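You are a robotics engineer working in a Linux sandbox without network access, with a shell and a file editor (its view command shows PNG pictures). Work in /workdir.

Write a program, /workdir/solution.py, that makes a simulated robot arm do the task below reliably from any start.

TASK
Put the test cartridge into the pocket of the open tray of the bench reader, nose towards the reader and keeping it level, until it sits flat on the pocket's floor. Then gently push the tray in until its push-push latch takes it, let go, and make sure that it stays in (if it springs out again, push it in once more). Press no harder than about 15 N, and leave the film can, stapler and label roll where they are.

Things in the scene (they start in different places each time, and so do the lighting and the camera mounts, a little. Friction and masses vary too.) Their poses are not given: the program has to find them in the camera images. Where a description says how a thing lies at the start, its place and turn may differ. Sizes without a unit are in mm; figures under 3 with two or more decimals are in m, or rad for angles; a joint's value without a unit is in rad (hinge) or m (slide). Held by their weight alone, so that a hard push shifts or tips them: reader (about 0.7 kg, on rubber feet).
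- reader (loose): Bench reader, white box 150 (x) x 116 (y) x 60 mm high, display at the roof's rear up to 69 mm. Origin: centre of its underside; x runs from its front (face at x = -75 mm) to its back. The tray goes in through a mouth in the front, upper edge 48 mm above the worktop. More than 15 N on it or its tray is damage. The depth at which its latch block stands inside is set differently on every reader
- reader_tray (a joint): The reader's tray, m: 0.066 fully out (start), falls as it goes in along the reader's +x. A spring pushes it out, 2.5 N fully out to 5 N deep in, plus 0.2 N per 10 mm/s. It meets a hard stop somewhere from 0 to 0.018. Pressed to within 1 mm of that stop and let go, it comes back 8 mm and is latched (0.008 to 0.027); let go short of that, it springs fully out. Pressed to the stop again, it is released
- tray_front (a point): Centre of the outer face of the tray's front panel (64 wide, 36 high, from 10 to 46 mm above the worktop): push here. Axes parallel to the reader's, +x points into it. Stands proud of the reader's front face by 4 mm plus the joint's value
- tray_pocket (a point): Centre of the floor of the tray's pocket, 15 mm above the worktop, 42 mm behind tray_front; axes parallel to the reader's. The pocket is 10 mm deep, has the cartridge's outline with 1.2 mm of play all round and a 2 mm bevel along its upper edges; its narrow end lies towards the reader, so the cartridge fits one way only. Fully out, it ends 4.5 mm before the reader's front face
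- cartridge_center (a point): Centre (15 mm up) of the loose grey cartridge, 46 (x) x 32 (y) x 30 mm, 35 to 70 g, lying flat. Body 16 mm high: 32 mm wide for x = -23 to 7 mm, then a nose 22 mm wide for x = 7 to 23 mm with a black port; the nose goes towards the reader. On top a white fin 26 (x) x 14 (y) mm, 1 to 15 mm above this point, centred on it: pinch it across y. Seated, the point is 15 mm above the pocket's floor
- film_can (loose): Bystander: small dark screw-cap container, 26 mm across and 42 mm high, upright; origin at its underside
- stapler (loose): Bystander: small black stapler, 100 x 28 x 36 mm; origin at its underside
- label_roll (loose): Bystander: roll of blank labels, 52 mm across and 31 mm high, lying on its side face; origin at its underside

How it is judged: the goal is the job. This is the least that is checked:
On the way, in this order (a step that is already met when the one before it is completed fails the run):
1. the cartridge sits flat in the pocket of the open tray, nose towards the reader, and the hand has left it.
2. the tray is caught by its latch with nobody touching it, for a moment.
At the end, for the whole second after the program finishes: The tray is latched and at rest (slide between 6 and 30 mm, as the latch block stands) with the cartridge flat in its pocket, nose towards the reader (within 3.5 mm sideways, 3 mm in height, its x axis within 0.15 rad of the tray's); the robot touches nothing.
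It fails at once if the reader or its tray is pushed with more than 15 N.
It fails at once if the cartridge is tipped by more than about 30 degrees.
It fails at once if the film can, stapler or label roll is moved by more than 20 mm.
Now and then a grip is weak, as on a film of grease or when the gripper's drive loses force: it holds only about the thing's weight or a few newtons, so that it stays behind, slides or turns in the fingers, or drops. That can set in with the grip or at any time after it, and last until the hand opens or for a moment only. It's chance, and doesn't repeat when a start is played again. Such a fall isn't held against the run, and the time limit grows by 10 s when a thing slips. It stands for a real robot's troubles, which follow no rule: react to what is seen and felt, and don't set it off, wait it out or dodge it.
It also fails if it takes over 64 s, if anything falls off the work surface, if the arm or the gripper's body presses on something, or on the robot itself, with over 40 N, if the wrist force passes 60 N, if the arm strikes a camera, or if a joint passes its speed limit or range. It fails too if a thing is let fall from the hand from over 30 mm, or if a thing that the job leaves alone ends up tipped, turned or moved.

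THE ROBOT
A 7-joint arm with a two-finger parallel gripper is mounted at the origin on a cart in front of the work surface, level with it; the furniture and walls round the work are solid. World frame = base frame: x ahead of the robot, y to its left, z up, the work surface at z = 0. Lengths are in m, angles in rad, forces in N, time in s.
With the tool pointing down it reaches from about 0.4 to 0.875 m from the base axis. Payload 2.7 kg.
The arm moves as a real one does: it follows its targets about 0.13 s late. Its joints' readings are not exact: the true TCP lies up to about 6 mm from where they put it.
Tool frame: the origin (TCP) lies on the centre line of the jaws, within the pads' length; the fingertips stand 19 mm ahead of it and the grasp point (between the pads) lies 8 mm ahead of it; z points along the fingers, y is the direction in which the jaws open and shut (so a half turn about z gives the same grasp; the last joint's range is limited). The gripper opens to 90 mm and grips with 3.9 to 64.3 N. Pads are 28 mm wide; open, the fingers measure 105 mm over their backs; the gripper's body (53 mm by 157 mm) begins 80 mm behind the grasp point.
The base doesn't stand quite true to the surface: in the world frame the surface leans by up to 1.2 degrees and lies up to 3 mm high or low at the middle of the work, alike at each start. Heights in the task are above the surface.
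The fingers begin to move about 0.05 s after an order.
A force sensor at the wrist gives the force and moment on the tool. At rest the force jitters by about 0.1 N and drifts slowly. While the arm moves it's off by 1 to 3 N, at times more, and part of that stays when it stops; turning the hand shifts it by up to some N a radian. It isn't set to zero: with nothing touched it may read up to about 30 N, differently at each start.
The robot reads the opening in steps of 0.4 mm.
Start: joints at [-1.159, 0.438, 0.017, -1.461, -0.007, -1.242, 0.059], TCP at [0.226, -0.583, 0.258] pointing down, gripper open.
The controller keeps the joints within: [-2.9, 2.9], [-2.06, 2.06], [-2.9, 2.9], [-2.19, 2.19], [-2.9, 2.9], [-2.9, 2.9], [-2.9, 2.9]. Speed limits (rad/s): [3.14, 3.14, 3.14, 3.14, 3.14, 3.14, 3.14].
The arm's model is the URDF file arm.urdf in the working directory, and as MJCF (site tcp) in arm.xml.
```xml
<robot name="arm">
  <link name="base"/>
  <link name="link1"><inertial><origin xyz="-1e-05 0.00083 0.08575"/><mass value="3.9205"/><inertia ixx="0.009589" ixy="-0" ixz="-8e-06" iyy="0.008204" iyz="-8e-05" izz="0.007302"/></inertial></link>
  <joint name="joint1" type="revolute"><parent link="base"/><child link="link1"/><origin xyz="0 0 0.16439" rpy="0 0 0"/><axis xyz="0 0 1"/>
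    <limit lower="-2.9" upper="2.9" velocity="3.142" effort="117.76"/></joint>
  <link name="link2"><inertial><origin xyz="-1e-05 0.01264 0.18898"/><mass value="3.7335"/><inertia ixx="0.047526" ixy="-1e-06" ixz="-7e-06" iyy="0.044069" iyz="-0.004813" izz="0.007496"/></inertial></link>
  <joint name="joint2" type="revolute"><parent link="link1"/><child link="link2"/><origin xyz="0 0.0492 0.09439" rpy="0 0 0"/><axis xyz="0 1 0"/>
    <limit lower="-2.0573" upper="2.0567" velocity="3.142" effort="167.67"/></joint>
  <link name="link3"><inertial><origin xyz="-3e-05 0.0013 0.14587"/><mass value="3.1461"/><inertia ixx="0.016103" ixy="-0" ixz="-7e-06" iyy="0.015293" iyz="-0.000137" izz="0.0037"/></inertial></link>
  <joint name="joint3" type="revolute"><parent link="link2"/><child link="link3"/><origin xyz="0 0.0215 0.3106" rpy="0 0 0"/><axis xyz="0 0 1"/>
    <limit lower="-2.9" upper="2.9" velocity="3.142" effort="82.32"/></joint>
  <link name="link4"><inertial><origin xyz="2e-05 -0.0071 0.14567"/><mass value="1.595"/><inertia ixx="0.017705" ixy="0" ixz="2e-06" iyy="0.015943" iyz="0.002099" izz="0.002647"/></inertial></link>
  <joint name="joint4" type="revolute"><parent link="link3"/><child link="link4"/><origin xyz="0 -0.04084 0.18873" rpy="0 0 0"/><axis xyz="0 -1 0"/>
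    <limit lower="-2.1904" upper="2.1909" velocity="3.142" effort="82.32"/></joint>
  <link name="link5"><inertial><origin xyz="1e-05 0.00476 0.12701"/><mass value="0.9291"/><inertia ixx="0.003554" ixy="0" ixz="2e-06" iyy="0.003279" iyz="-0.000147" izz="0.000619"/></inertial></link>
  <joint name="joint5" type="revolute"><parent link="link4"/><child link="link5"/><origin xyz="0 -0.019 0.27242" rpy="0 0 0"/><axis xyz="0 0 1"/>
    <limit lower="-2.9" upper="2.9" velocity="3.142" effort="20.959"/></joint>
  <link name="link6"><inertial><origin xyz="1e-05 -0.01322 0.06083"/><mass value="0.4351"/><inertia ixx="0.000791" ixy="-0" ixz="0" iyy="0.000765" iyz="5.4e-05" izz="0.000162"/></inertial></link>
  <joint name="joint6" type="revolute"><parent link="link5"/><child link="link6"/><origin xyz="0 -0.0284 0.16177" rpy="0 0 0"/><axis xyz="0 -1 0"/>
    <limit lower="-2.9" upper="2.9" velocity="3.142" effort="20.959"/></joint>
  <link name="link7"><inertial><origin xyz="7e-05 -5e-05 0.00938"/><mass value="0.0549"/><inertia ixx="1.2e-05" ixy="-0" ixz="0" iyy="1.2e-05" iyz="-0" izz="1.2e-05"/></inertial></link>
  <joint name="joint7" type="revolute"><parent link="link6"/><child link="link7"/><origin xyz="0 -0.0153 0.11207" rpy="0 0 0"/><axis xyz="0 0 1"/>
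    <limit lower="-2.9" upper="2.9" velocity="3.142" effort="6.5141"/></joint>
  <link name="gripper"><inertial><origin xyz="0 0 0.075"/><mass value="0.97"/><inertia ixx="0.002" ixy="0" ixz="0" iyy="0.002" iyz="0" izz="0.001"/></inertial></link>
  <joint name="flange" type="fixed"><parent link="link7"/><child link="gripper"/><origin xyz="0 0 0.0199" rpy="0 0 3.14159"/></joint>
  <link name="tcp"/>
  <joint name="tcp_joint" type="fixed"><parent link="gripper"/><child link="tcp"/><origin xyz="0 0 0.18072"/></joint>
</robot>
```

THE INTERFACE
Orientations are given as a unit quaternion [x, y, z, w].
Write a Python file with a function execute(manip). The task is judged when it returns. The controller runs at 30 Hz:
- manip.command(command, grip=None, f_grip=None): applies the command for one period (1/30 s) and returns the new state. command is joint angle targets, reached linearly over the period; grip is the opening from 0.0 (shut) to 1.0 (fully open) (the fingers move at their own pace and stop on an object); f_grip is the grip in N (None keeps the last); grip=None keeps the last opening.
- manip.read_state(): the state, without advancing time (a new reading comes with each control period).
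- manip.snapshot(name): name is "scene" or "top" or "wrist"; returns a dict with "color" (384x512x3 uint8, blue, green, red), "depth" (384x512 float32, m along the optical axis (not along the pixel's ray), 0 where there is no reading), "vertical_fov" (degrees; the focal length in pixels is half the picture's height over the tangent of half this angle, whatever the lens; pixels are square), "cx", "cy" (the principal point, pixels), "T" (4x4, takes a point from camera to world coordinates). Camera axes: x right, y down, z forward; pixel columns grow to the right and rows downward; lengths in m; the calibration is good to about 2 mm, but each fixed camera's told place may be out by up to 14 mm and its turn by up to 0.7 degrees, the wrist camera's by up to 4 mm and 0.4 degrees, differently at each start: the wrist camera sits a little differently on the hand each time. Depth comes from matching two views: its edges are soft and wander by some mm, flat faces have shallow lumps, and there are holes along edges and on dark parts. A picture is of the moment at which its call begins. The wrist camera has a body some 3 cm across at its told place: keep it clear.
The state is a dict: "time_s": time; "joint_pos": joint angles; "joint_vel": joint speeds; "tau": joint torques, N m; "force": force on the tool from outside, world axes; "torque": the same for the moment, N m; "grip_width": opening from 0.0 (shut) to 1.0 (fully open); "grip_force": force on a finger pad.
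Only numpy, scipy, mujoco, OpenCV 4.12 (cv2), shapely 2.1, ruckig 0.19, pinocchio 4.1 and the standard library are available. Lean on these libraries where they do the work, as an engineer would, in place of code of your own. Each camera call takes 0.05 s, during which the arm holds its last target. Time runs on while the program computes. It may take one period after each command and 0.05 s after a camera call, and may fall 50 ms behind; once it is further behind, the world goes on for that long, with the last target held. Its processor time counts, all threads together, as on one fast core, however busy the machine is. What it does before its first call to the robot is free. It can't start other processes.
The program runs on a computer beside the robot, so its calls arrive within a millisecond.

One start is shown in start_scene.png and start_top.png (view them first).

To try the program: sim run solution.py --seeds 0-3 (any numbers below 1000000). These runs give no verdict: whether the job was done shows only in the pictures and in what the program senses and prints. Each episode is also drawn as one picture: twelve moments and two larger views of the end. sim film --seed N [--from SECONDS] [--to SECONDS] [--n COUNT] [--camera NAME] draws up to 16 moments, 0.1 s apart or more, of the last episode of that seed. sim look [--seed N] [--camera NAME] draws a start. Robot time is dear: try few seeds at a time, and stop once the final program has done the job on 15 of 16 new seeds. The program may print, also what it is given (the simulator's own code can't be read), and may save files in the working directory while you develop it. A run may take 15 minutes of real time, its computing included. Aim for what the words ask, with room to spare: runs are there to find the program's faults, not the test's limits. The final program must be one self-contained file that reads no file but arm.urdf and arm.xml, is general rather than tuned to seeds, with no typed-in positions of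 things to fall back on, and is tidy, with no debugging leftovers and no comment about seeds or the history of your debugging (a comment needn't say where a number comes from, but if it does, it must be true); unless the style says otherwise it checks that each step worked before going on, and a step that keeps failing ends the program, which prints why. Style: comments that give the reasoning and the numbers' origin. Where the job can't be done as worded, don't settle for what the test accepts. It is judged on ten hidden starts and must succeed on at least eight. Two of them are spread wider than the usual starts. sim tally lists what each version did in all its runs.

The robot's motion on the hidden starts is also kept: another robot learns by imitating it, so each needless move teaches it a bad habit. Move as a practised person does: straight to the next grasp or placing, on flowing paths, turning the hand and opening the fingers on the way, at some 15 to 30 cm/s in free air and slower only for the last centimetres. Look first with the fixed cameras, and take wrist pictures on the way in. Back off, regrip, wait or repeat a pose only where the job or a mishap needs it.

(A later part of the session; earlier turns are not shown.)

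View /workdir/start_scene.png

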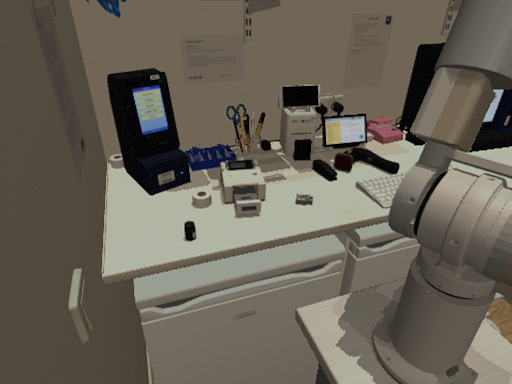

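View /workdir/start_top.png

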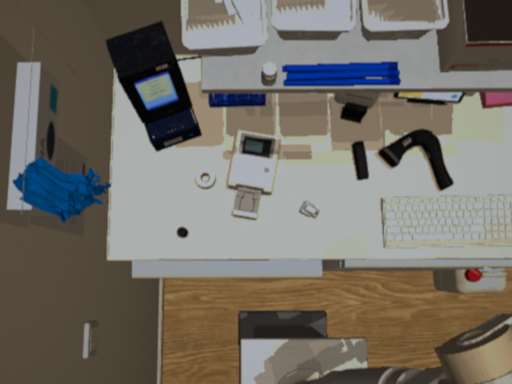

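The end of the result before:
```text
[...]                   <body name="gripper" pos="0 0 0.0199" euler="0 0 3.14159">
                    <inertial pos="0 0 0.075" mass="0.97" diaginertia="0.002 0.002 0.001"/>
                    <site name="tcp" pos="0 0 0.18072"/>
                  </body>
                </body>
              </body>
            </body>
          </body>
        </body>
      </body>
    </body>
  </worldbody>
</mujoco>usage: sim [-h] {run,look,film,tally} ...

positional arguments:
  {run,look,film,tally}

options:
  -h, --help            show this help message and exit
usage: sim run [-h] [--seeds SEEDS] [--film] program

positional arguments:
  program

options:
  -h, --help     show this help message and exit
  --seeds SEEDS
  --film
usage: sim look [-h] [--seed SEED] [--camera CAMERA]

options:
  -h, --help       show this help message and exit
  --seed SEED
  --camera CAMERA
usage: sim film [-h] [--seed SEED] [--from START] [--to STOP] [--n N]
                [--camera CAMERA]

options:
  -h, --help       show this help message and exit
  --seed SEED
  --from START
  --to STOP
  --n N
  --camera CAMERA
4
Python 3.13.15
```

```bash
cd /workdir; mkdir -p dev data; cat > dev/cap.py <<'E'
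import numpy as np, pickle, time, os, glob
def execute(manip):
    s=manip.read_state(); print(s)
    d={n:manip.snapshot(n) for n in ("scene","top","wrist")}
    d['state']=s
    for n in ("scene","top","wrist"):
        print(n,{k:(np.round(v,4).tolist()) for k,v in d[n].items() if k not in('color','depth')})
    pickle.dump(d,open('/workdir/data/cap_%d.pkl'%time.time_ns(),'wb'))
E
time sim run dev/cap.py --seeds 0-3; ls data pics; sim tally
```

```text
seed 0: ran (1.45 s)
  peaks (forces smoothed over 0.04 s; joint_speed as a share of its limit): {'wrist_N': 0.03, 'joint_speed': 0.0}
  printed:
    {'time_s': 0.0, 'joint_pos': array([-1.15889231,  0.4392446 ,  0.01657436, -1.46225515, -0.00726717,
           -1.24181852,  0.05850934]), 'joint_vel': array([-0.00193531, -0.00072319, -0.00129445, -0.00093703,  0.00148833,
            0.00428829,  0.0003615 ]), 'tau': array([-3.19618680e-01, -3.61616020e+01, -1.12812727e+00,  1.14854499e+01,
           -5.69942687e-01,  2.00264852e-02,  2.44152995e-02]), 'force': array([  5.38104194,  10.49471756, -17.58837018]), 'torque': array([ 0.34046573, -0.01755432,  0.09168127]), 'grip_force': 0.0, 'grip_width': 1.0004464285714287}
    scene {'vertical_fov': 58.8765, 'cx': 250.7976, 'cy': 188.1348, 'T': [[-0.3568, -0.468, 0.8085, -0.2193], [-0.9332, 0.2193, -0.2848, 0.3522], [-0.044, -0.8561, -0.515, 0.4924], [0.0, 0.0, 0.0, 1.0]]}
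    top {'vertical_fov': 40.46, 'cx': 245.6119, 'cy': 190.9819, 'T': [[-0.003, -0.9898, 0.1423, 0.3348], [-0.9999, 0.0049, 0.0129, 0.1249], [-0.0135, -0.1422, -0.9897, 1.3511], [0.0, 0.0, 0.0, 1.0]]}
    wrist {'vertical_fov': 52.4116, 'cx': 249.759, 'cy': 194.5116, 'T': [[-0.9319, -0.3537, -0.0803, 0.2298], [-0.3627, 0.9085, 0.2076, -0.6514], [-0.0005, 0.2226, -0.9749, 0.4175], [0.0, 0.0, 0.0, 1.0]]}
seed 1: ran (1.45 s)
  peaks (forces smoothed over 0.04 s; joint_speed as a share of its limit): {'wrist_N': 0.03, 'joint_speed': 0.0}
  printed:
    {'time_s': 0.0, 'joint_pos': array([-1.15888627,  0.43925013,  0.01656594, -1.46226116, -0.00726547,
           -1.24180256,  0.05849741]), 'joint_vel': array([-1.65268553e-03, -5.41296602e-06,  2.39298151e-03,  7.34980918e-04,
            1.73093510e-03,  2.82122579e-03,  9.15217719e-04]), 'tau': array([-3.16045097e-01, -3.61350111e+01, -1.11534408e+00,  1.15171033e+01,
           -5.46255894e-01,  3.02392351e-02,  2.39989582e-02]), 'force': array([ 1.60492908, -9.8962935 , -4.53246824]), 'torque': array([ 0.02829842, -0.01068977,  0.01621863]), 'grip_force': 0.0, 'grip_width': 1.0004464285714287}
    scene {'vertical_fov': 58.8765, 'cx': 250.7976, 'cy': 188.1348, 'T': [[-0.3161, -0.4751, 0.8212, -0.1997], [-0.9484, 0.1798, -0.2611, 0.373], [-0.0236, -0.8614, -0.5074, 0.4878], [0.0, 0.0, 0.0, 1.0]]}
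    top {'vertical_fov': 40.46, 'cx': 245.6119, 'cy': 190.9819, 'T': [[-0.0189, -0.9928, 0.1186, 0.3247], [-0.9997, 0.0206, 0.0134, 0.1174], [-0.0158, -0.1183, -0.9929, 1.3401], [0.0, 0.0, 0.0, 1.0]]}
    wrist {'vertical_fov': 52.4116, 'cx': 249.759, 'cy': 194.5116, 'T': [[-0.9319, -0.3537, -0.0803, 0.2298], [-0.3627, 0.9085, 0.2076, -0.6514], [-0.0005, 0.2226, -0.9749, 0.4175], [0.0, 0.0, 0.0, 1.0]]}
seed 2: ran (1.45 s)
  peaks (forces smoothed over 0.04 s; joint_speed as a share of its limit): {'wrist_N': 0.03, 'joint_speed': 0.0}
  printed:
    {'time_s': 0.0, 'joint_pos': array([-1.15887815,  0.43925034,  0.01656982, -1.46225572, -0.00727203,
           -1.24179772,  0.05850143]), 'joint_vel': array([ 0.00120224,  0.00076573,  0.00146447, -0.00234606,  0.00149234,
            0.00183505,  0.00031778]), 'tau': array([-3.20098389e-01, -3.61594185e+01, -1.15508621e+00,  1.14851598e+01,
           -5.62657839e-01,  2.18311685e-02, -4.34691037e-03]), 'force': array([ -0.40096449,  -3.86041447, -15.06495535]), 'torque': array([ 0.09393999, -0.22058007,  0.05265821]), 'grip_force': 0.0, 'grip_width': 1.0004464285714287}
    scene {'vertical_fov': 58.8765, 'cx': 250.7976, 'cy': 188.1348, 'T': [[-0.3289, -0.4826, 0.8117, -0.2265], [-0.9442, 0.1861, -0.2719, 0.3584], [-0.0199, -0.8558, -0.5169, 0.4931], [0.0, 0.0, 0.0, 1.0]]}
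    top {'vertical_fov': 40.46, 'cx': 245.6119, 'cy': 190.9819, 'T': [[-0.0304, -0.9893, 0.1424, 0.3179], [-0.9993, 0.0335, 0.0194, 0.1055], [-0.0239, -0.1417, -0.9896, 1.3778], [0.0, 0.0, 0.0, 1.0]]}
    wrist {'vertical_fov': 52.4116, 'cx': 249.759, 'cy': 194.5116, 'T': [[-0.9319, -0.3537, -0.0803, 0.2298], [-0.3627, 0.9085, 0.2076, -0.6514], [-0.0005, 0.2226, -0.9749, 0.4175], [0.0, 0.0, 0.0, 1.0]]}
seed 3: ran (1.45 s)
  peaks (forces smoothed over 0.04 s; joint_speed as a share of its limit): {'wrist_N': 0.03, 'joint_speed': 0.0}
  printed:
    {'time_s': 0.0, 'joint_pos': array([-1.158884  ,  0.43924925,  0.0165638 , -1.4622564 , -0.00725735,
           -1.24180574,  0.05850333]), 'joint_vel': array([ 1.93379352e-04,  1.14717686e-03, -7.52006901e-05, -1.89605834e-03,
            5.55969516e-04,  1.78181853e-04,  6.57325973e-05]), 'tau': array([-2.93101744e-01, -3.61480633e+01, -1.14120342e+00,  1.14608757e+01,
           -5.63349153e-01,  3.72651659e-02,  2.95485826e-02]), 'force': array([ 4.92053919, -0.0818294 ,  0.33832972]), 'torque': array([-0.00624691, -0.06673702,  0.03483311]), 'grip_force': 0.0, 'grip_width': 1.0004464285714287}
    scene {'vertical_fov': 58.8765, 'cx': 250.7976, 'cy': 188.1348, 'T': [[-0.2974, -0.4869, 0.8213, -0.2144], [-0.9547, 0.1438, -0.2605, 0.3718], [0.0088, -0.8615, -0.5076, 0.4982], [0.0, 0.0, 0.0, 1.0]]}
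    top {'vertical_fov': 40.46, 'cx': 245.6119, 'cy': 190.9819, 'T': [[-0.0121, -0.992, 0.1257, 0.3322], [-0.9998, 0.0138, 0.013, 0.1057], [-0.0146, -0.1255, -0.992, 1.371], [0.0, 0.0, 0.0, 1.0]]}
    wrist {'vertical_fov': 52.4116, 'cx': 249.759, 'cy': 194.5116, 'T': [[-0.9319, -0.3537, -0.0803, 0.2298], [-0.3627, 0.9085, 0.2076, -0.6514], [-0.0005, 0.2226, -0.9749, 0.4175], [0.0, 0.0, 0.0, 1.0]]}
4 run
data:
cap_1799215216917486227.pkl
cap_1799215217013355715.pkl
cap_1799215217064546320.pkl
cap_1799215217071727093.pkl

pics:
version 1, dev/cap.py: 4 runs, on seeds 0-3; peak wrist force 0 N, highest fall 0 mm, largest shift of a thing to be left alone 0 mm
The program as it stands hasn't run.

real	0m11.013s
user	0m0.021s
sys	0m0.011s
```

```bash
cd /workdir; for s in 10 11 12 13 14 15 16 17; do sim look --seed $s --camera top; done; sim look --seed 0 --camera wrist; sim look --seed 0; ls pics
cat > dev/v.py <<'E'
import pickle,glob,numpy as np,cv2
rows=[]
for f in sorted(glob.glob('data/cap_*')):
    d=pickle.load(open(f,'rb')); r=[]
    s=d['top']; D=s['depth']; fl=192/np.tan(np.radians(s['vertical_fov'])/2)
    v,u=np.mgrid[:384,:512]; P=np.stack([(u-s['cx'])/fl*D,(v-s['cy'])/fl*D,D],-1)@s['T'][:3,:3].T+s['T'][:3,3]
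    h=cv2.applyColorMap(np.clip((P[...,2]+.02)/.1*255,0,255).astype('u1'),cv2.COLORMAP_JET); h[D==0]=0
    c=lambda a:cv2.resize(a[90:290,130:410],None,fx=2,fy=2,interpolation=0)
    s=d['scene']; D=s['depth']; fl=192/np.tan(np.radians(s['vertical_fov'])/2)
    P=np.stack([(u-s['cx'])/fl*D,(v-s['cy'])/fl*D,D],-1)@s['T'][:3,:3].T+s['T'][:3,3]
    h2=cv2.applyColorMap(np.clip((P[...,2]+.02)/.1*255,0,255).astype('u1'),cv2.COLORMAP_JET); h2[D==0]=0
    rows.append(np.hstack([c(d['top']['color']),c(h),c(h2)]))
cv2.imwrite('v.png',np.vstack(rows))
E
python3 dev/v.py
```

View /workdir/v.png

```text
picture: /workdir/pics/look_1.png
picture: /workdir/pics/look_2.png
picture: /workdir/pics/look_3.png
picture: /workdir/pics/look_4.png
picture: /workdir/pics/look_5.png
picture: /workdir/pics/look_6.png
picture: /workdir/pics/look_7.png
picture: /workdir/pics/look_8.png
picture: /workdir/pics/look_9.png
picture: /workdir/pics/look_10.png
look_1.png
look_10.png
look_2.png
look_3.png
look_4.png
look_5.png
look_6.png
look_7.png
look_8.png
look_9.png
```

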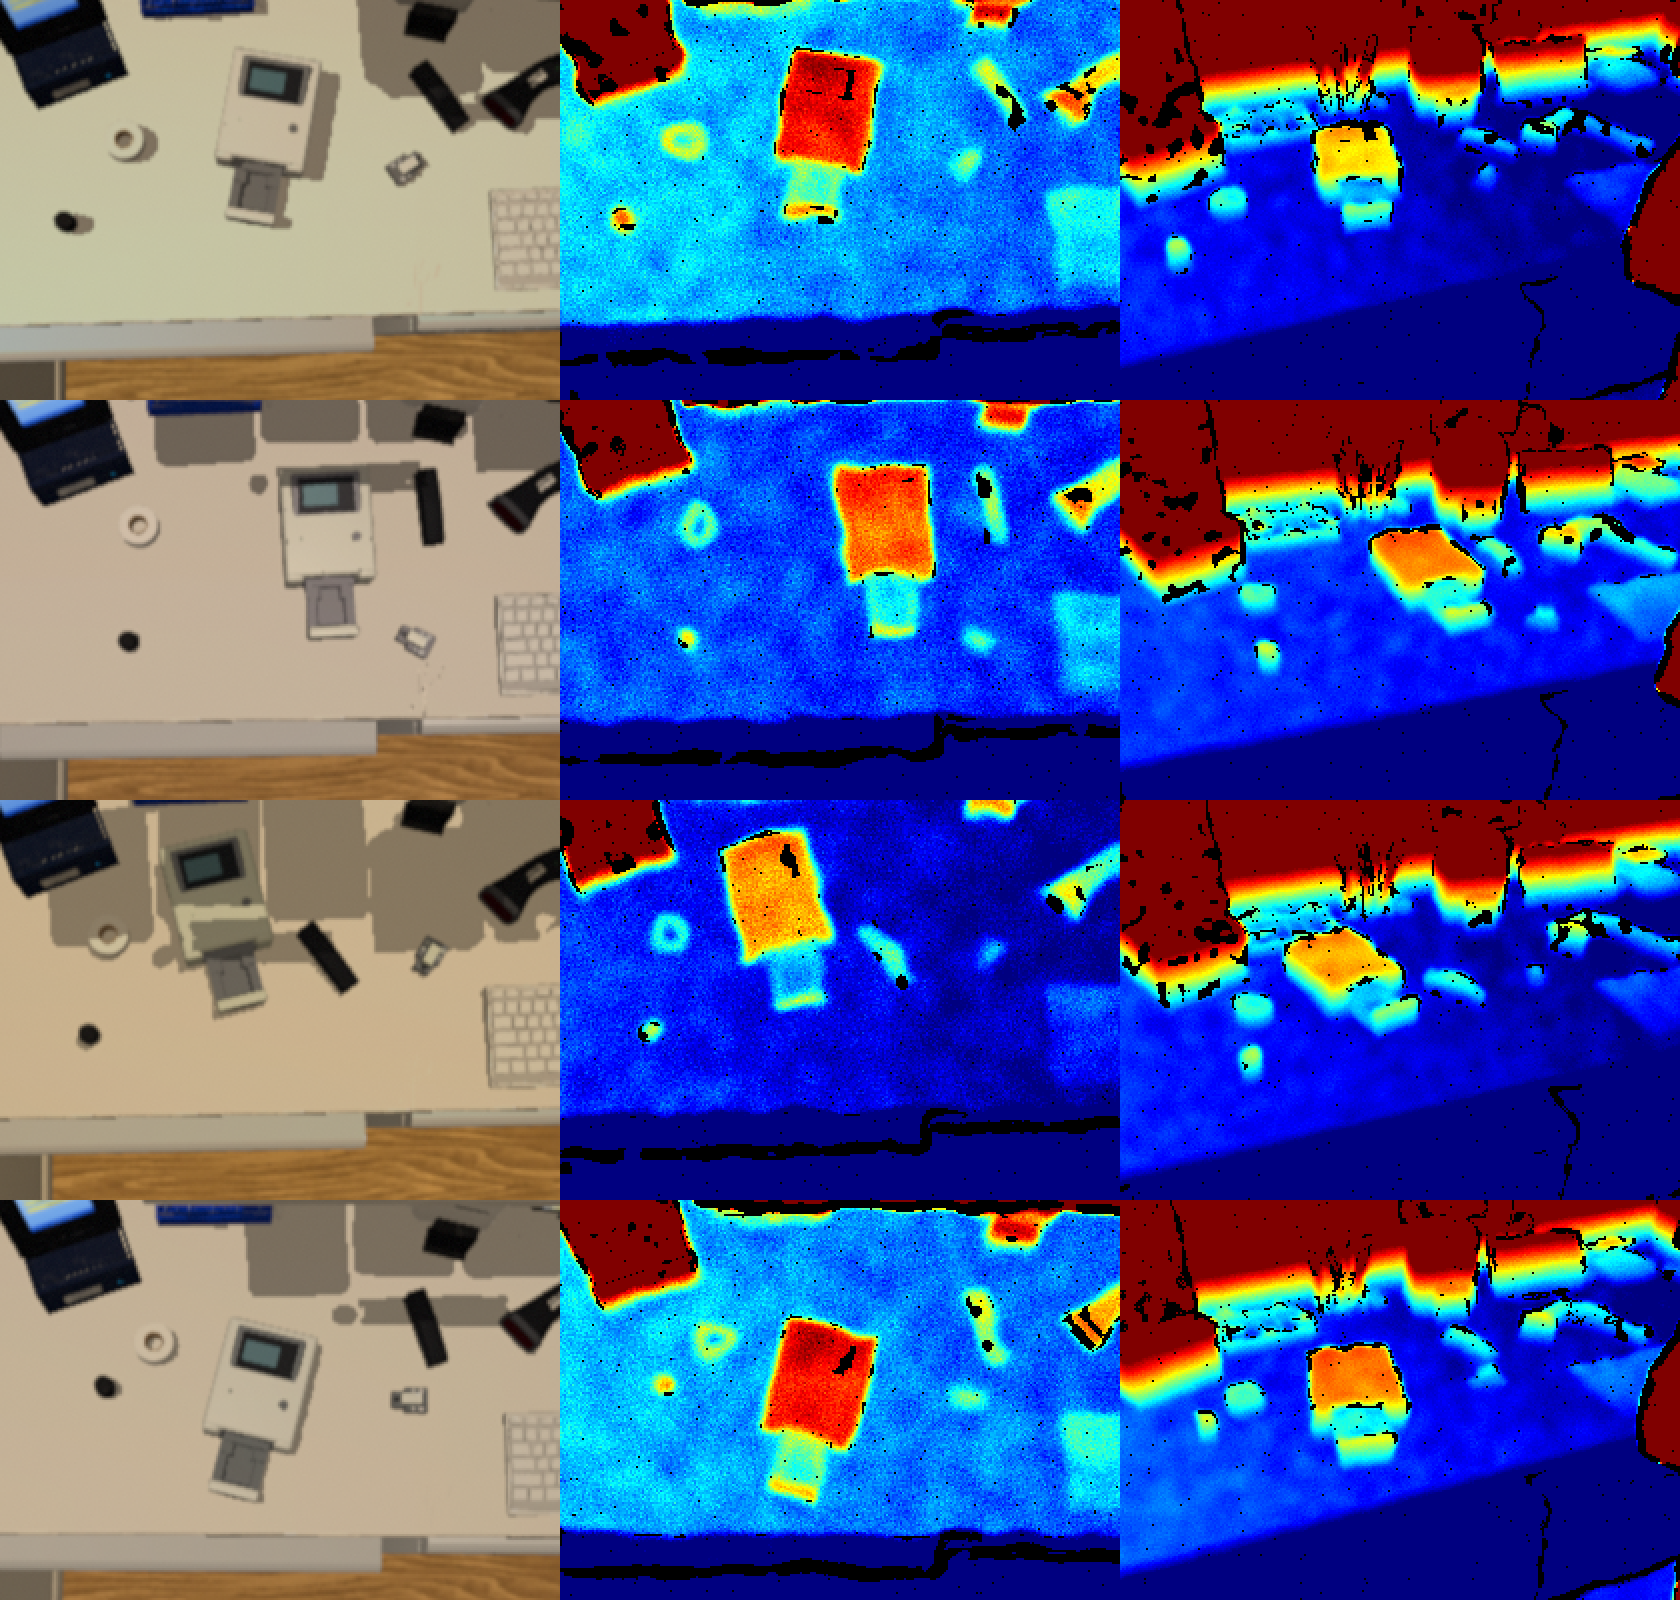

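```bash
cd /workdir; python3 -c "
import cv2,numpy as np
im=[cv2.imread(f'pics/look_{i}.png') for i in range(1,11)]
print([i.shape for i in im])
im=[cv2.resize(i,(512,384)) for i in im]+[np.zeros((384,512,3),'u1')]*2
cv2.imwrite('v.png',np.vstack([np.hstack(im[i:i+3]) for i in range(0,12,3)]))"
```

View /workdir/v.png

```text
[(384, 512, 3), (384, 512, 3), (384, 512, 3), (384, 512, 3), (384, 512, 3), (384, 512, 3), (384, 512, 3), (384, 512, 3), (384, 512, 3), (384, 512, 3)]
```

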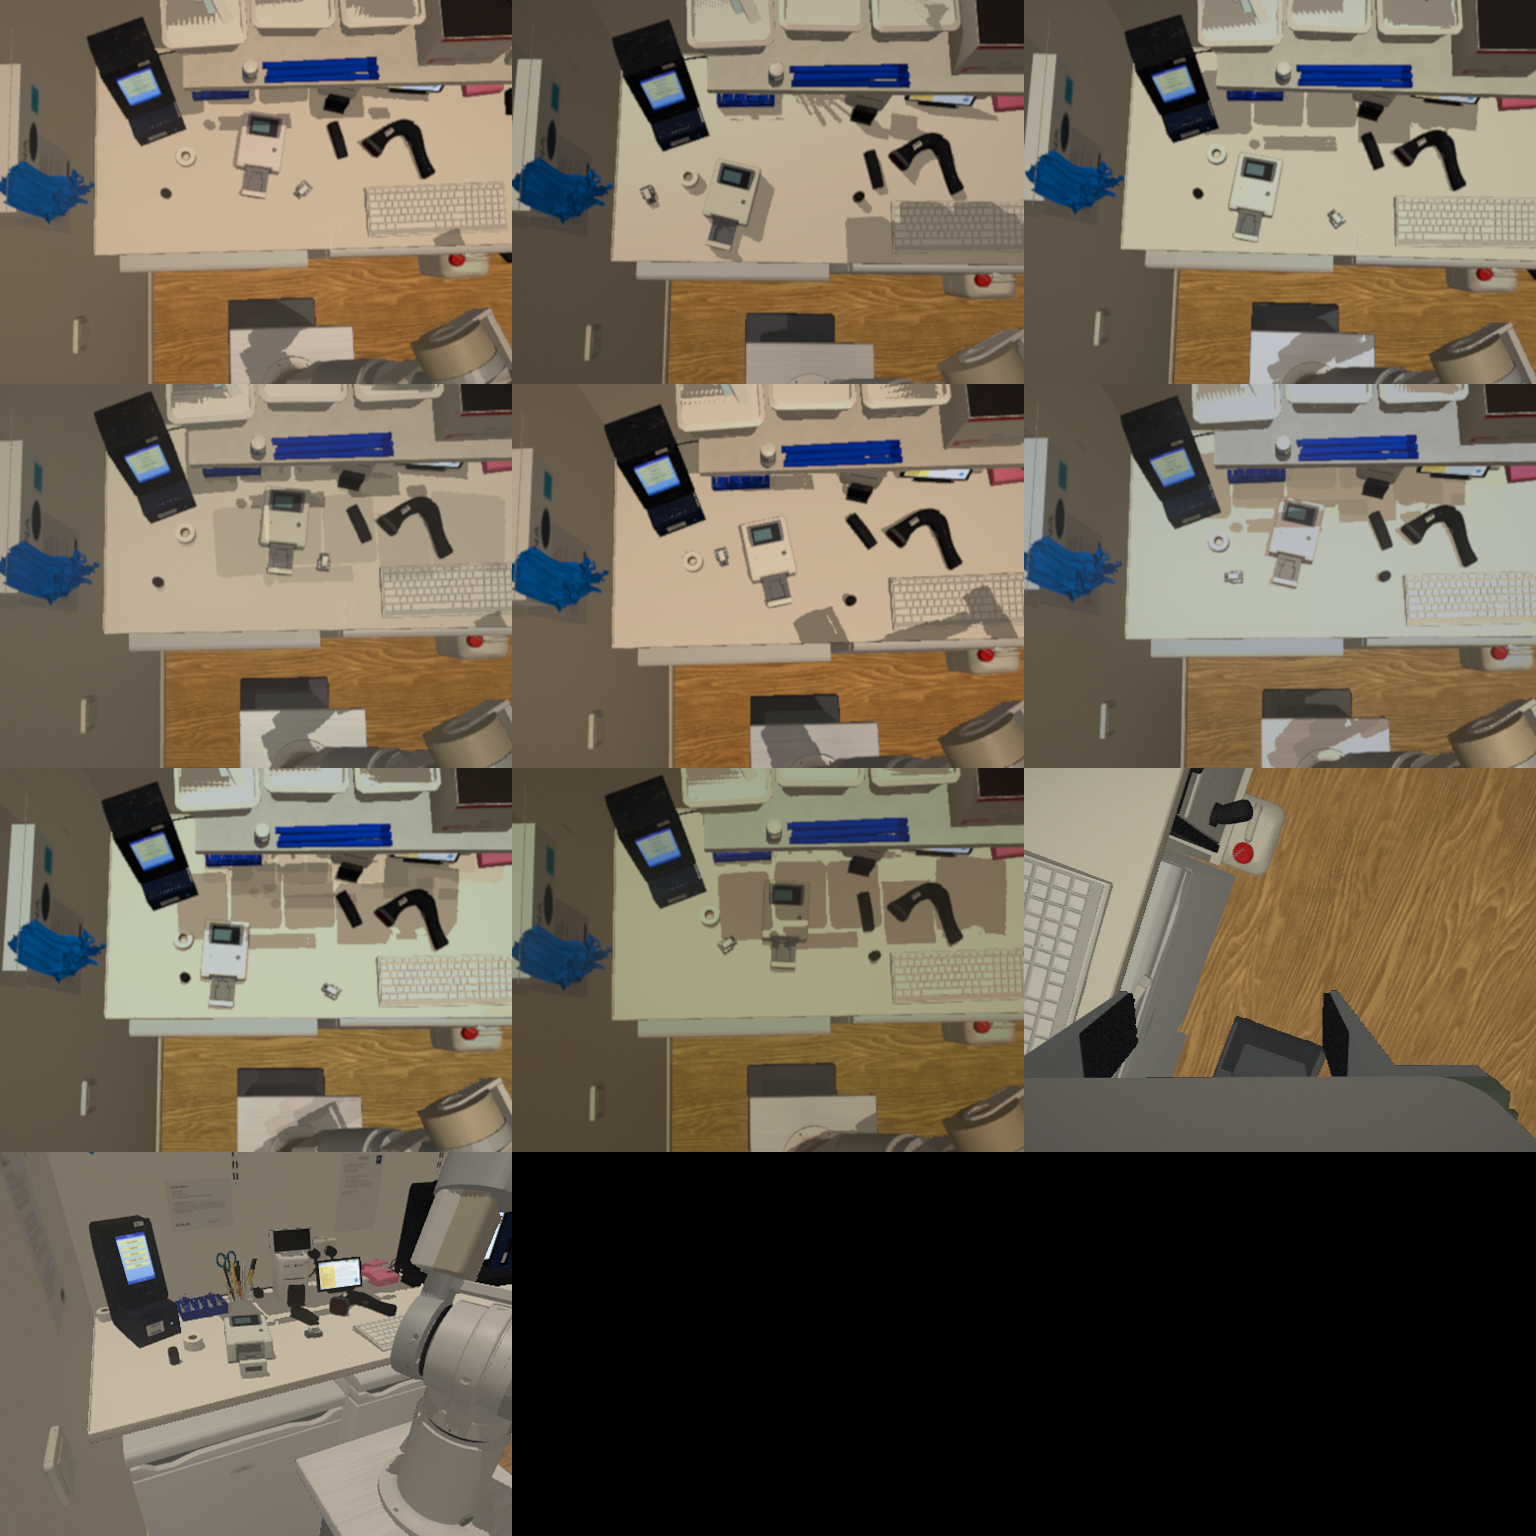

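```bash
cd /workdir; cat > dev/g.py <<'E'
import pickle,glob,numpy as np,cv2,mujoco
np.set_printoptions(precision=4,suppress=True)
m=mujoco.MjModel.from_xml_path('arm.xml');dd=mujoco.MjData(m)
def cloud(s):
    D=s['depth']; fl=192/np.tan(np.radians(s['vertical_fov'])/2)
    v,u=np.mgrid[:384,:512]; return np.stack([(u-s['cx'])/fl*D,(v-s['cy'])/fl*D,D],-1)@s['T'][:3,:3].T+s['T'][:3,3]
ims=[]
for f in sorted(glob.glob('data/cap_*')):
    d=pickle.load(open(f,'rb'))
    dd.qpos[:]=d['state']['joint_pos'];mujoco.mj_kinematics(m,dd)
    T=np.eye(4);T[:3,:3]=dd.site_xmat[0].reshape(3,3);T[:3,3]=dd.site_xpos[0]
    print(T,np.linalg.inv(T)@d['wrist']['T'],sep='\n')
    H=np.full((300,400),-1.)
    for n in('top','scene'):
        P=cloud(d[n])[d[n]['depth']>0]
        i=((1.2-P[:,0])/.004).astype(int);j=((.8-P[:,1])/.004).astype(int);k=(i>=0)&(i<300)&(j>=0)&(j<400)
        np.maximum.at(H,(i[k],j[k]),P[k,2])
    h=cv2.applyColorMap(np.clip((H+.05)/.8*255,0,255).astype('u1'),cv2.COLORMAP_JET);h[H<-.5]=0
    h=cv2.resize(h,None,fx=2,fy=2,interpolation=0)
    for x in np.arange(0,1.2,.1): cv2.line(h,(0,int((1.2-x)*500)),(800,int((1.2-x)*500)),(128,)*3);cv2.putText(h,'%.1f'%x,(0,int((1.2-x)*500)),0,.4,(255,)*3)
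    for x in np.arange(-.8,.8,.1): cv2.line(h,(int((.8-x)*500),0),(int((.8-x)*500),600),(128,)*3);cv2.putText(h,'%.1f'%x,(int((.8-x)*500),12),0,.4,(255,)*3)
    ims.append(h)
    w=d['wrist']
    ims.append(cv2.resize(w['color'],(800,600)))
D=w['depth'];h=cv2.applyColorMap(np.clip(D/.3*255,0,255).astype('u1'),cv2.COLORMAP_JET);h[D==0]=0
cv2.imwrite('v.png',np.vstack([np.hstack(ims[:2]),np.hstack([cv2.resize(h,(800,600)),ims[-1]])]))
E
python3 dev/g.py
```

View /workdir/v.png

```text
[[ 0.3623 -0.932  -0.0005  0.2264]
 [-0.932  -0.3623  0.0016 -0.5822]
 [-0.0017 -0.0001 -1.      0.2566]
 [ 0.      0.      0.      1.    ]]
[[ 0.0004 -0.9753 -0.221   0.0656]
 [ 1.      0.0004 -0.0004  0.0219]
 [ 0.0004 -0.221   0.9753 -0.161 ]
 [ 0.      0.      0.      1.    ]]
[[ 0.3623 -0.9321 -0.0005  0.2264]
 [-0.9321 -0.3623  0.0016 -0.5821]
 [-0.0017 -0.0001 -1.      0.2566]
 [ 0.      0.      0.      1.    ]]
[[ 0.0004 -0.9753 -0.221   0.0656]
 [ 1.      0.0005 -0.0003  0.0219]
 [ 0.0004 -0.221   0.9753 -0.161 ]
 [ 0.      0.      0.      1.    ]]
[[ 0.3623 -0.932  -0.0005  0.2264]
 [-0.932  -0.3623  0.0016 -0.5821]
 [-0.0017 -0.0001 -1.      0.2566]
 [ 0.      0.      0.      1.    ]]
[[ 0.0004 -0.9753 -0.221   0.0656]
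 [ 1.      0.0005 -0.0003  0.0219]
 [ 0.0004 -0.221   0.9753 -0.161 ]
 [ 0.      0.      0.      1.    ]]
[[ 0.3623 -0.9321 -0.0005  0.2264]
 [-0.9321 -0.3623  0.0016 -0.5821]
 [-0.0017 -0.0001 -1.      0.2566]
 [ 0.      0.      0.      1.    ]]
[[ 0.0004 -0.9753 -0.221   0.0656]
 [ 1.      0.0005 -0.0003  0.0219]
 [ 0.0004 -0.221   0.9753 -0.1609]
 [ 0.      0.      0.      1.    ]]
```

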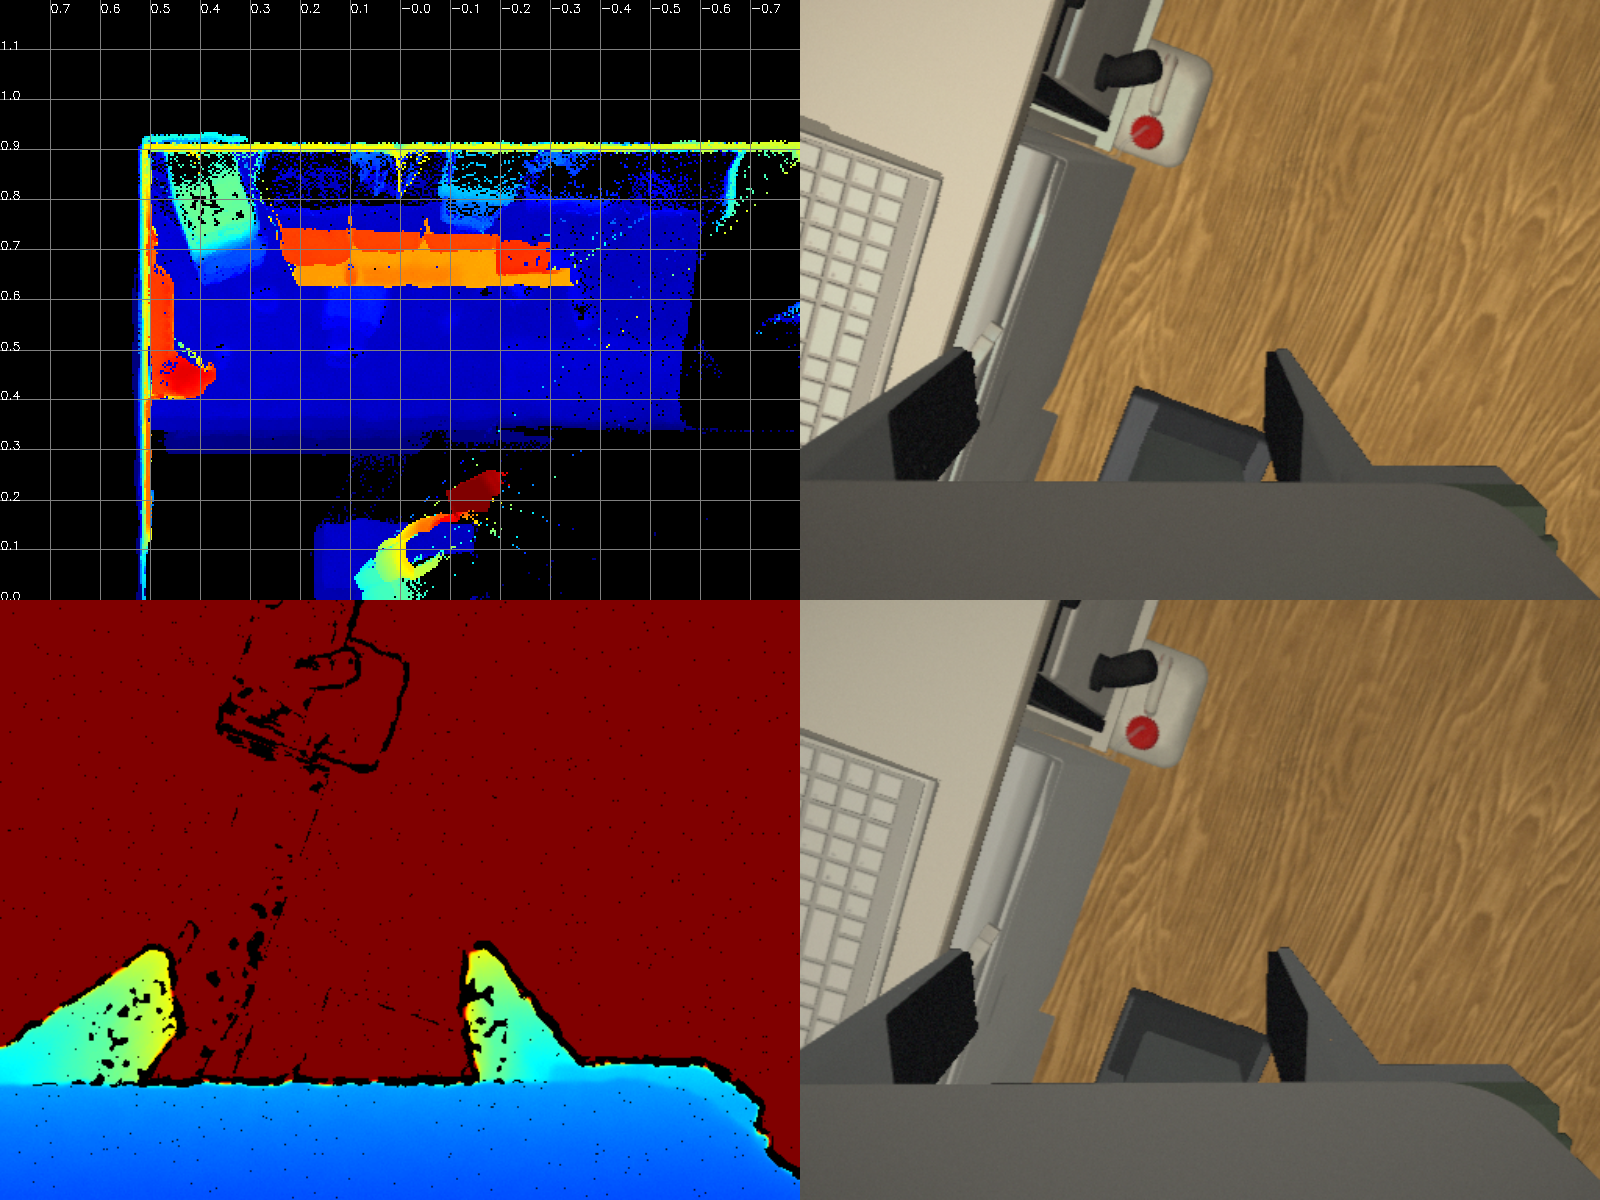

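```bash
cd /workdir; cat > dev/base.py <<'E'
import numpy as np, cv2, mujoco, pickle, time
from scipy.spatial.transform import Rotation as Rot
m=mujoco.MjModel.from_xml_path('/workdir/arm.xml');dd=mujoco.MjData(m)
def fk(q):
    dd.qpos[:]=q;mujoco.mj_kinematics(m,dd);return dd.site_xpos[0].copy(),dd.site_xmat[0].reshape(3,3).copy()
def down(y): c,s=np.cos(y),np.sin(y);return np.array([[c,s,0],[s,-c,0],[0,0,-1.]])
def ik(p,R,q,n=30):
    q=q.copy();J=np.zeros((6,7))
    for i in range(n):
        p0,R0=fk(q);mujoco.mj_comPos(m,dd);mujoco.mj_jacSite(m,dd,J[:3],J[3:],0)
        e=np.r_[p-p0,Rot.from_matrix(R@R0.T).as_rotvec()]
        A=np.vstack([J,[0,0,1,0,0,0,0]]);q+=np.linalg.solve(A.T@A+1e-6*np.eye(7),A.T@np.r_[e,-q[2]])
        if abs(e).max()<1e-6:break
    return q
def cloud(s):
    D=s['depth']; fl=192/np.tan(np.radians(s['vertical_fov'])/2)
    v,u=np.mgrid[:384,:512]; return np.stack([(u-s['cx'])/fl*D,(v-s['cy'])/fl*D,D],-1)@s['T'][:3,:3].T+s['T'][:3,3]
def coarse(s):
    P=cloud(s);ok=(s['depth']>0)&(P[...,0]>.36)&(P[...,0]<.78)&(P[...,1]>-.3)&(P[...,1]<.47)
    Q=P[ok&(abs(P[...,2])<.04)][::7];k=np.ones(len(Q),bool);A=np.c_[Q[:,:2],np.ones(len(Q))]
    for t in(.012,.006,.004,.004):
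        c=np.linalg.lstsq(A[k],Q[k,2],rcond=None)[0];k=abs(A@c-Q[:,2])<t
    H=(P[...,2]-P[...,:2]@c[:2]-c[2]).astype('f4');H[~ok]=0;H=cv2.medianBlur(H,3)
    n,L,st,_=cv2.connectedComponentsWithStats(((H>.048)&(H<.085)).astype('u1'))
    i=1+np.argmin(abs(st[1:,4]-2700));(cx,cy),(w,h),a=cv2.minAreaRect(P[L==i][:,:2][s['depth'][L==i]>0].astype('f4'))
    a=np.radians(a)+(np.pi/2 if h>w else 0);a=(a+np.pi/2)%np.pi-np.pi/2
    n,L,st,_=cv2.connectedComponentsWithStats((H>.009).astype('u1'));g=s['color'].mean(2);cs=[]
    for i in range(1,n):
        if 60<st[i,4]<400:
            k=(L==i)&ok;cs.append((abs(H[k].sum()*.0026**2*1e6-20)+100*(g[k].mean()<80),P[k].mean(0),st[i,4],H[k].sum()*.0026**2*1e6,H[k].max(),g[k].mean()))
    cs.sort(key=lambda c:c[0])
    return np.array([cx,cy,a]),cs,c
E
cat > dev/t.py <<'E'
exec(open('dev/base.py').read());import glob
np.set_printoptions(precision=3,suppress=True)
for f in sorted(glob.glob('data/cap_*')):
    r,cs,c=coarse(pickle.load(open(f,'rb'))['top']);print(r,c);[print('  ',x) for x in cs]
q=np.array([0,.438,0,-1.46,0,-1.24,0])
for x in(.36,.38,.4,.45,.5,.6,.7):
  for z in (.04,.12):print(x,z,ik(np.array([x,0,z]),down(0),q))
E
python3 dev/t.py
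(cat dev/base.py; cat <<'E'
def execute(manip):
    s=manip.read_state();q=s['joint_pos'].copy();out={'top':manip.snapshot('top'),'scene':manip.snapshot('scene'),'w':[]}
    r,cs,c=coarse(out['top']);out['r']=r;out['c']=cs[0][1];print(r,cs[0])
    def go(p,y,T,g=None):
        nonlocal q
        q1=ik(np.array(p),down(y),np.array([0,.438,0,-1.46,0,-1.24,0]))
        for t in np.linspace(0,1,int(T*30)):
            manip.command(q+(q1-q)*(10*t**3-15*t**4+6*t**5),g)
        q=q1
        for i in range(10):s=manip.command(q)
        w=manip.snapshot('wrist');w['state']=s;w['qc']=q.copy();out['w'].append(w)
    cp=cs[0][1]
    go([cp[0],cp[1],.12],0,3,.5)
    go([cp[0],cp[1],.06],0,1)
    pk=r[:2]-.103*np.array([np.cos(r[2]),np.sin(r[2])])
    go([cp[0],cp[1],.12],0,.7)
    go([*pk,.12],r[2],1.5)
    go([*pk,.08],r[2],.7,.16)
    go([*(pk-.02*np.array([np.cos(r[2]),np.sin(r[2])])),.08],r[2],.7,0)
    pickle.dump(out,open('/workdir/data/w_%d.pkl'%time.time_ns(),'wb'))
E
) > dev/cap2.py; sim run dev/cap2.py --seeds 0-2
python3 -c "
import pickle,glob,cv2,numpy as np
rows=[]
for f in sorted(glob.glob('data/w_*')):
    d=pickle.load(open(f,'rb'));rows.append(np.hstack([d['w'][i]['color'] for i in (0,1,3,4)]))
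cv2.imwrite('v.png',np.vstack(rows))"
```

View /workdir/v.png

```text
[ 0.629  0.082 -0.195] [0.008 0.018 0.003]
   (np.float64(0.5080051422119141), array([ 0.557, -0.099,  0.023]), np.int32(183), np.float32(20.508005), np.float32(0.027328448), np.float64(134.54029304029305))
   (np.float64(3.9866161346435547), array([0.496, 0.352, 0.039]), np.int32(156), np.float32(23.986616), np.float32(0.045344636), np.float64(105.91203703703705))
   (np.float64(30.79705810546875), array([0.599, 0.271, 0.032]), np.int32(388), np.float32(50.79706), np.float32(0.028574446), np.float64(154.15635738831614))
   (np.float64(108.70809936523438), array([0.774, 0.172, 0.029]), np.int32(267), np.float32(28.7081), np.float32(0.026621744), np.float64(44.47490347490348))
   (np.float64(127.77281188964844), array([ 0.663, -0.142,  0.028]), np.int32(331), np.float32(47.77281), np.float32(0.034556285), np.float64(38.79939209726444))
[0.604 0.003 0.057] [-0.001  0.007 -0.001]
   (np.float64(0.16318702697753906), array([ 0.453, -0.119,  0.016]), np.int32(163), np.float32(19.836813), np.float32(0.028912123), np.float64(143.2883435582822))
   (np.float64(1.9713001251220703), array([0.457, 0.257, 0.025]), np.int32(114), np.float32(18.0287), np.float32(0.043659743), np.float64(81.62762762762762))
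   (np.float64(32.037452697753906), array([0.609, 0.248, 0.021]), np.int32(385), np.float32(52.037453), np.float32(0.030453343), np.float64(166.44647519582244))
   (np.float64(137.40167999267578), array([ 0.63 , -0.141,  0.019]), np.int32(399), np.float32(57.40168), np.float32(0.03730284), np.float64(52.20506329113924))
[0.622 0.156 0.245] [-0.002  0.023 -0.011]
   (np.float64(0.8489246368408203), array([ 0.544, -0.122,  0.002]), np.int32(174), np.float32(19.151075), np.float32(0.026467316), np.float64(111.52793834296726))
   (np.float64(5.546907424926758), array([0.452, 0.313, 0.021]), np.int32(92), np.float32(14.453093), np.float32(0.040173426), np.float64(85.96969696969697))
   (np.float64(23.868885040283203), array([0.576, 0.292, 0.014]), np.int32(334), np.float32(43.868885), np.float32(0.028338403), np.float64(131.17664670658684))
   (np.float64(265.8669128417969), array([0.482, 0.466, 0.559]), np.int32(84), np.float32(285.8669), np.float32(0.59384185), np.float64(84.91666666666666))
   (np.float64(597.5206909179688), array([0.614, 0.468, 0.546]), np.int32(174), np.float32(617.5207), np.float32(0.5718788), np.float64(85.16766467065868))
   (np.float64(1127.15673828125), array([0.565, 0.469, 0.556]), np.int32(339), np.float32(1147.1567), np.float32(0.58234197), np.float64(81.85573770491803))
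[ 0.548  0.107 -0.263] [0.001 0.015 0.005]
   (np.float64(0.47084808349609375), array([ 0.531, -0.084,  0.021]), np.int32(186), np.float32(20.470848), np.float32(0.025296537), np.float64(127.0990990990991))
   (np.float64(24.609153747558594), array([0.607, 0.244, 0.028]), np.int32(360), np.float32(44.609154), np.float32(0.0270357), np.float64(165.64245810055866))
   (np.float64(100.73090553283691), array([0.55 , 0.307, 0.034]), np.int32(127), np.float32(19.269094), np.float32(0.039666947), np.float64(79.99470899470899))
   (np.float64(117.02846908569336), array([0.77 , 0.165, 0.03 ]), np.int32(299), np.float32(37.02847), np.float32(0.04073194), np.float64(48.80603948896632))
0.36 0.04 [ 0.091  0.309 -0.    -2.337 -0.    -0.496  0.091]
0.36 0.12 [ 0.091  0.133 -0.    -2.27  -0.    -0.739  0.091]
0.38 0.04 [ 0.087  0.335  0.    -2.29  -0.    -0.516  0.087]
0.38 0.12 [ 0.087  0.168 -0.    -2.226 -0.    -0.748  0.087]
0.4 0.04 [ 0.082  0.362  0.    -2.243 -0.    -0.537  0.082]
0.4 0.12 [ 0.082  0.202  0.    -2.182 -0.    -0.758  0.082]
0.45 0.04 [ 0.073  0.427  0.    -2.123 -0.    -0.591  0.073]
0.45 0.12 [ 0.073  0.284  0.    -2.066 -0.    -0.791  0.073]
0.5 0.04 [ 0.066  0.493  0.    -1.999 -0.    -0.649  0.066]
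0.5 0.12 [ 0.066  0.365  0.    -1.945 -0.    -0.831  0.066]
0.6 0.04 [ 0.055  0.631  0.    -1.733 -0.    -0.778  0.055]
0.6 0.12 [ 0.055  0.525  0.    -1.683 -0.    -0.934  0.055]
0.7 0.04 [ 0.047  0.782  0.    -1.432 -0.    -0.928  0.047]
0.7 0.12 [ 0.047  0.694  0.    -1.382 -0.    -1.066  0.047]
seed 0: ran (11.44 s, 0.14 s of it while the program computed)
  peaks (forces smoothed over 0.04 s; joint_speed as a share of its limit): {'wrist_N': 1.23, 'joint_speed': 0.29}
  printed:
    [ 0.54768991  0.10471718 -0.26540344] (np.float64(0.9259719848632812), array([ 0.53059572, -0.08861827,  0.02253228]), np.int32(161), np.float32(19.074028), np.float32(0.029459035), np.float64(130.35196687370598))
seed 1: ran (11.42 s, 0.12 s of it while the program computed)
  peaks (forces smoothed over 0.04 s; joint_speed as a share of its limit): {'wrist_N': 2.45, 'joint_speed': 0.37}
  printed:
    [0.62180334 0.15388803 0.1634005 ] (np.float64(1.5968284606933594), array([0.45046447, 0.31354197, 0.01924525]), np.int32(125), np.float32(18.403172), np.float32(0.037131976), np.float64(87.00840336134455))
seed 2: ran (11.42 s, 0.12 s of it while the program computed)
  peaks (forces smoothed over 0.04 s; joint_speed as a share of its limit): {'wrist_N': 1.26, 'joint_speed': 0.22}
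  printed:
    [ 0.62702638  0.08220818 -0.18640543] (np.float64(2.529104232788086), array([ 0.55467527, -0.09569007,  0.02327586]), np.int32(197), np.float32(22.529104), np.float32(0.030198706), np.float64(129.25340136054422))
seed 0 drawn, picture: /workdir/pics/film_7_0.png
seed 1 drawn, picture: /workdir/pics/film_7_1.png
seed 2 drawn, picture: /workdir/pics/film_7_2.png
3 run
```

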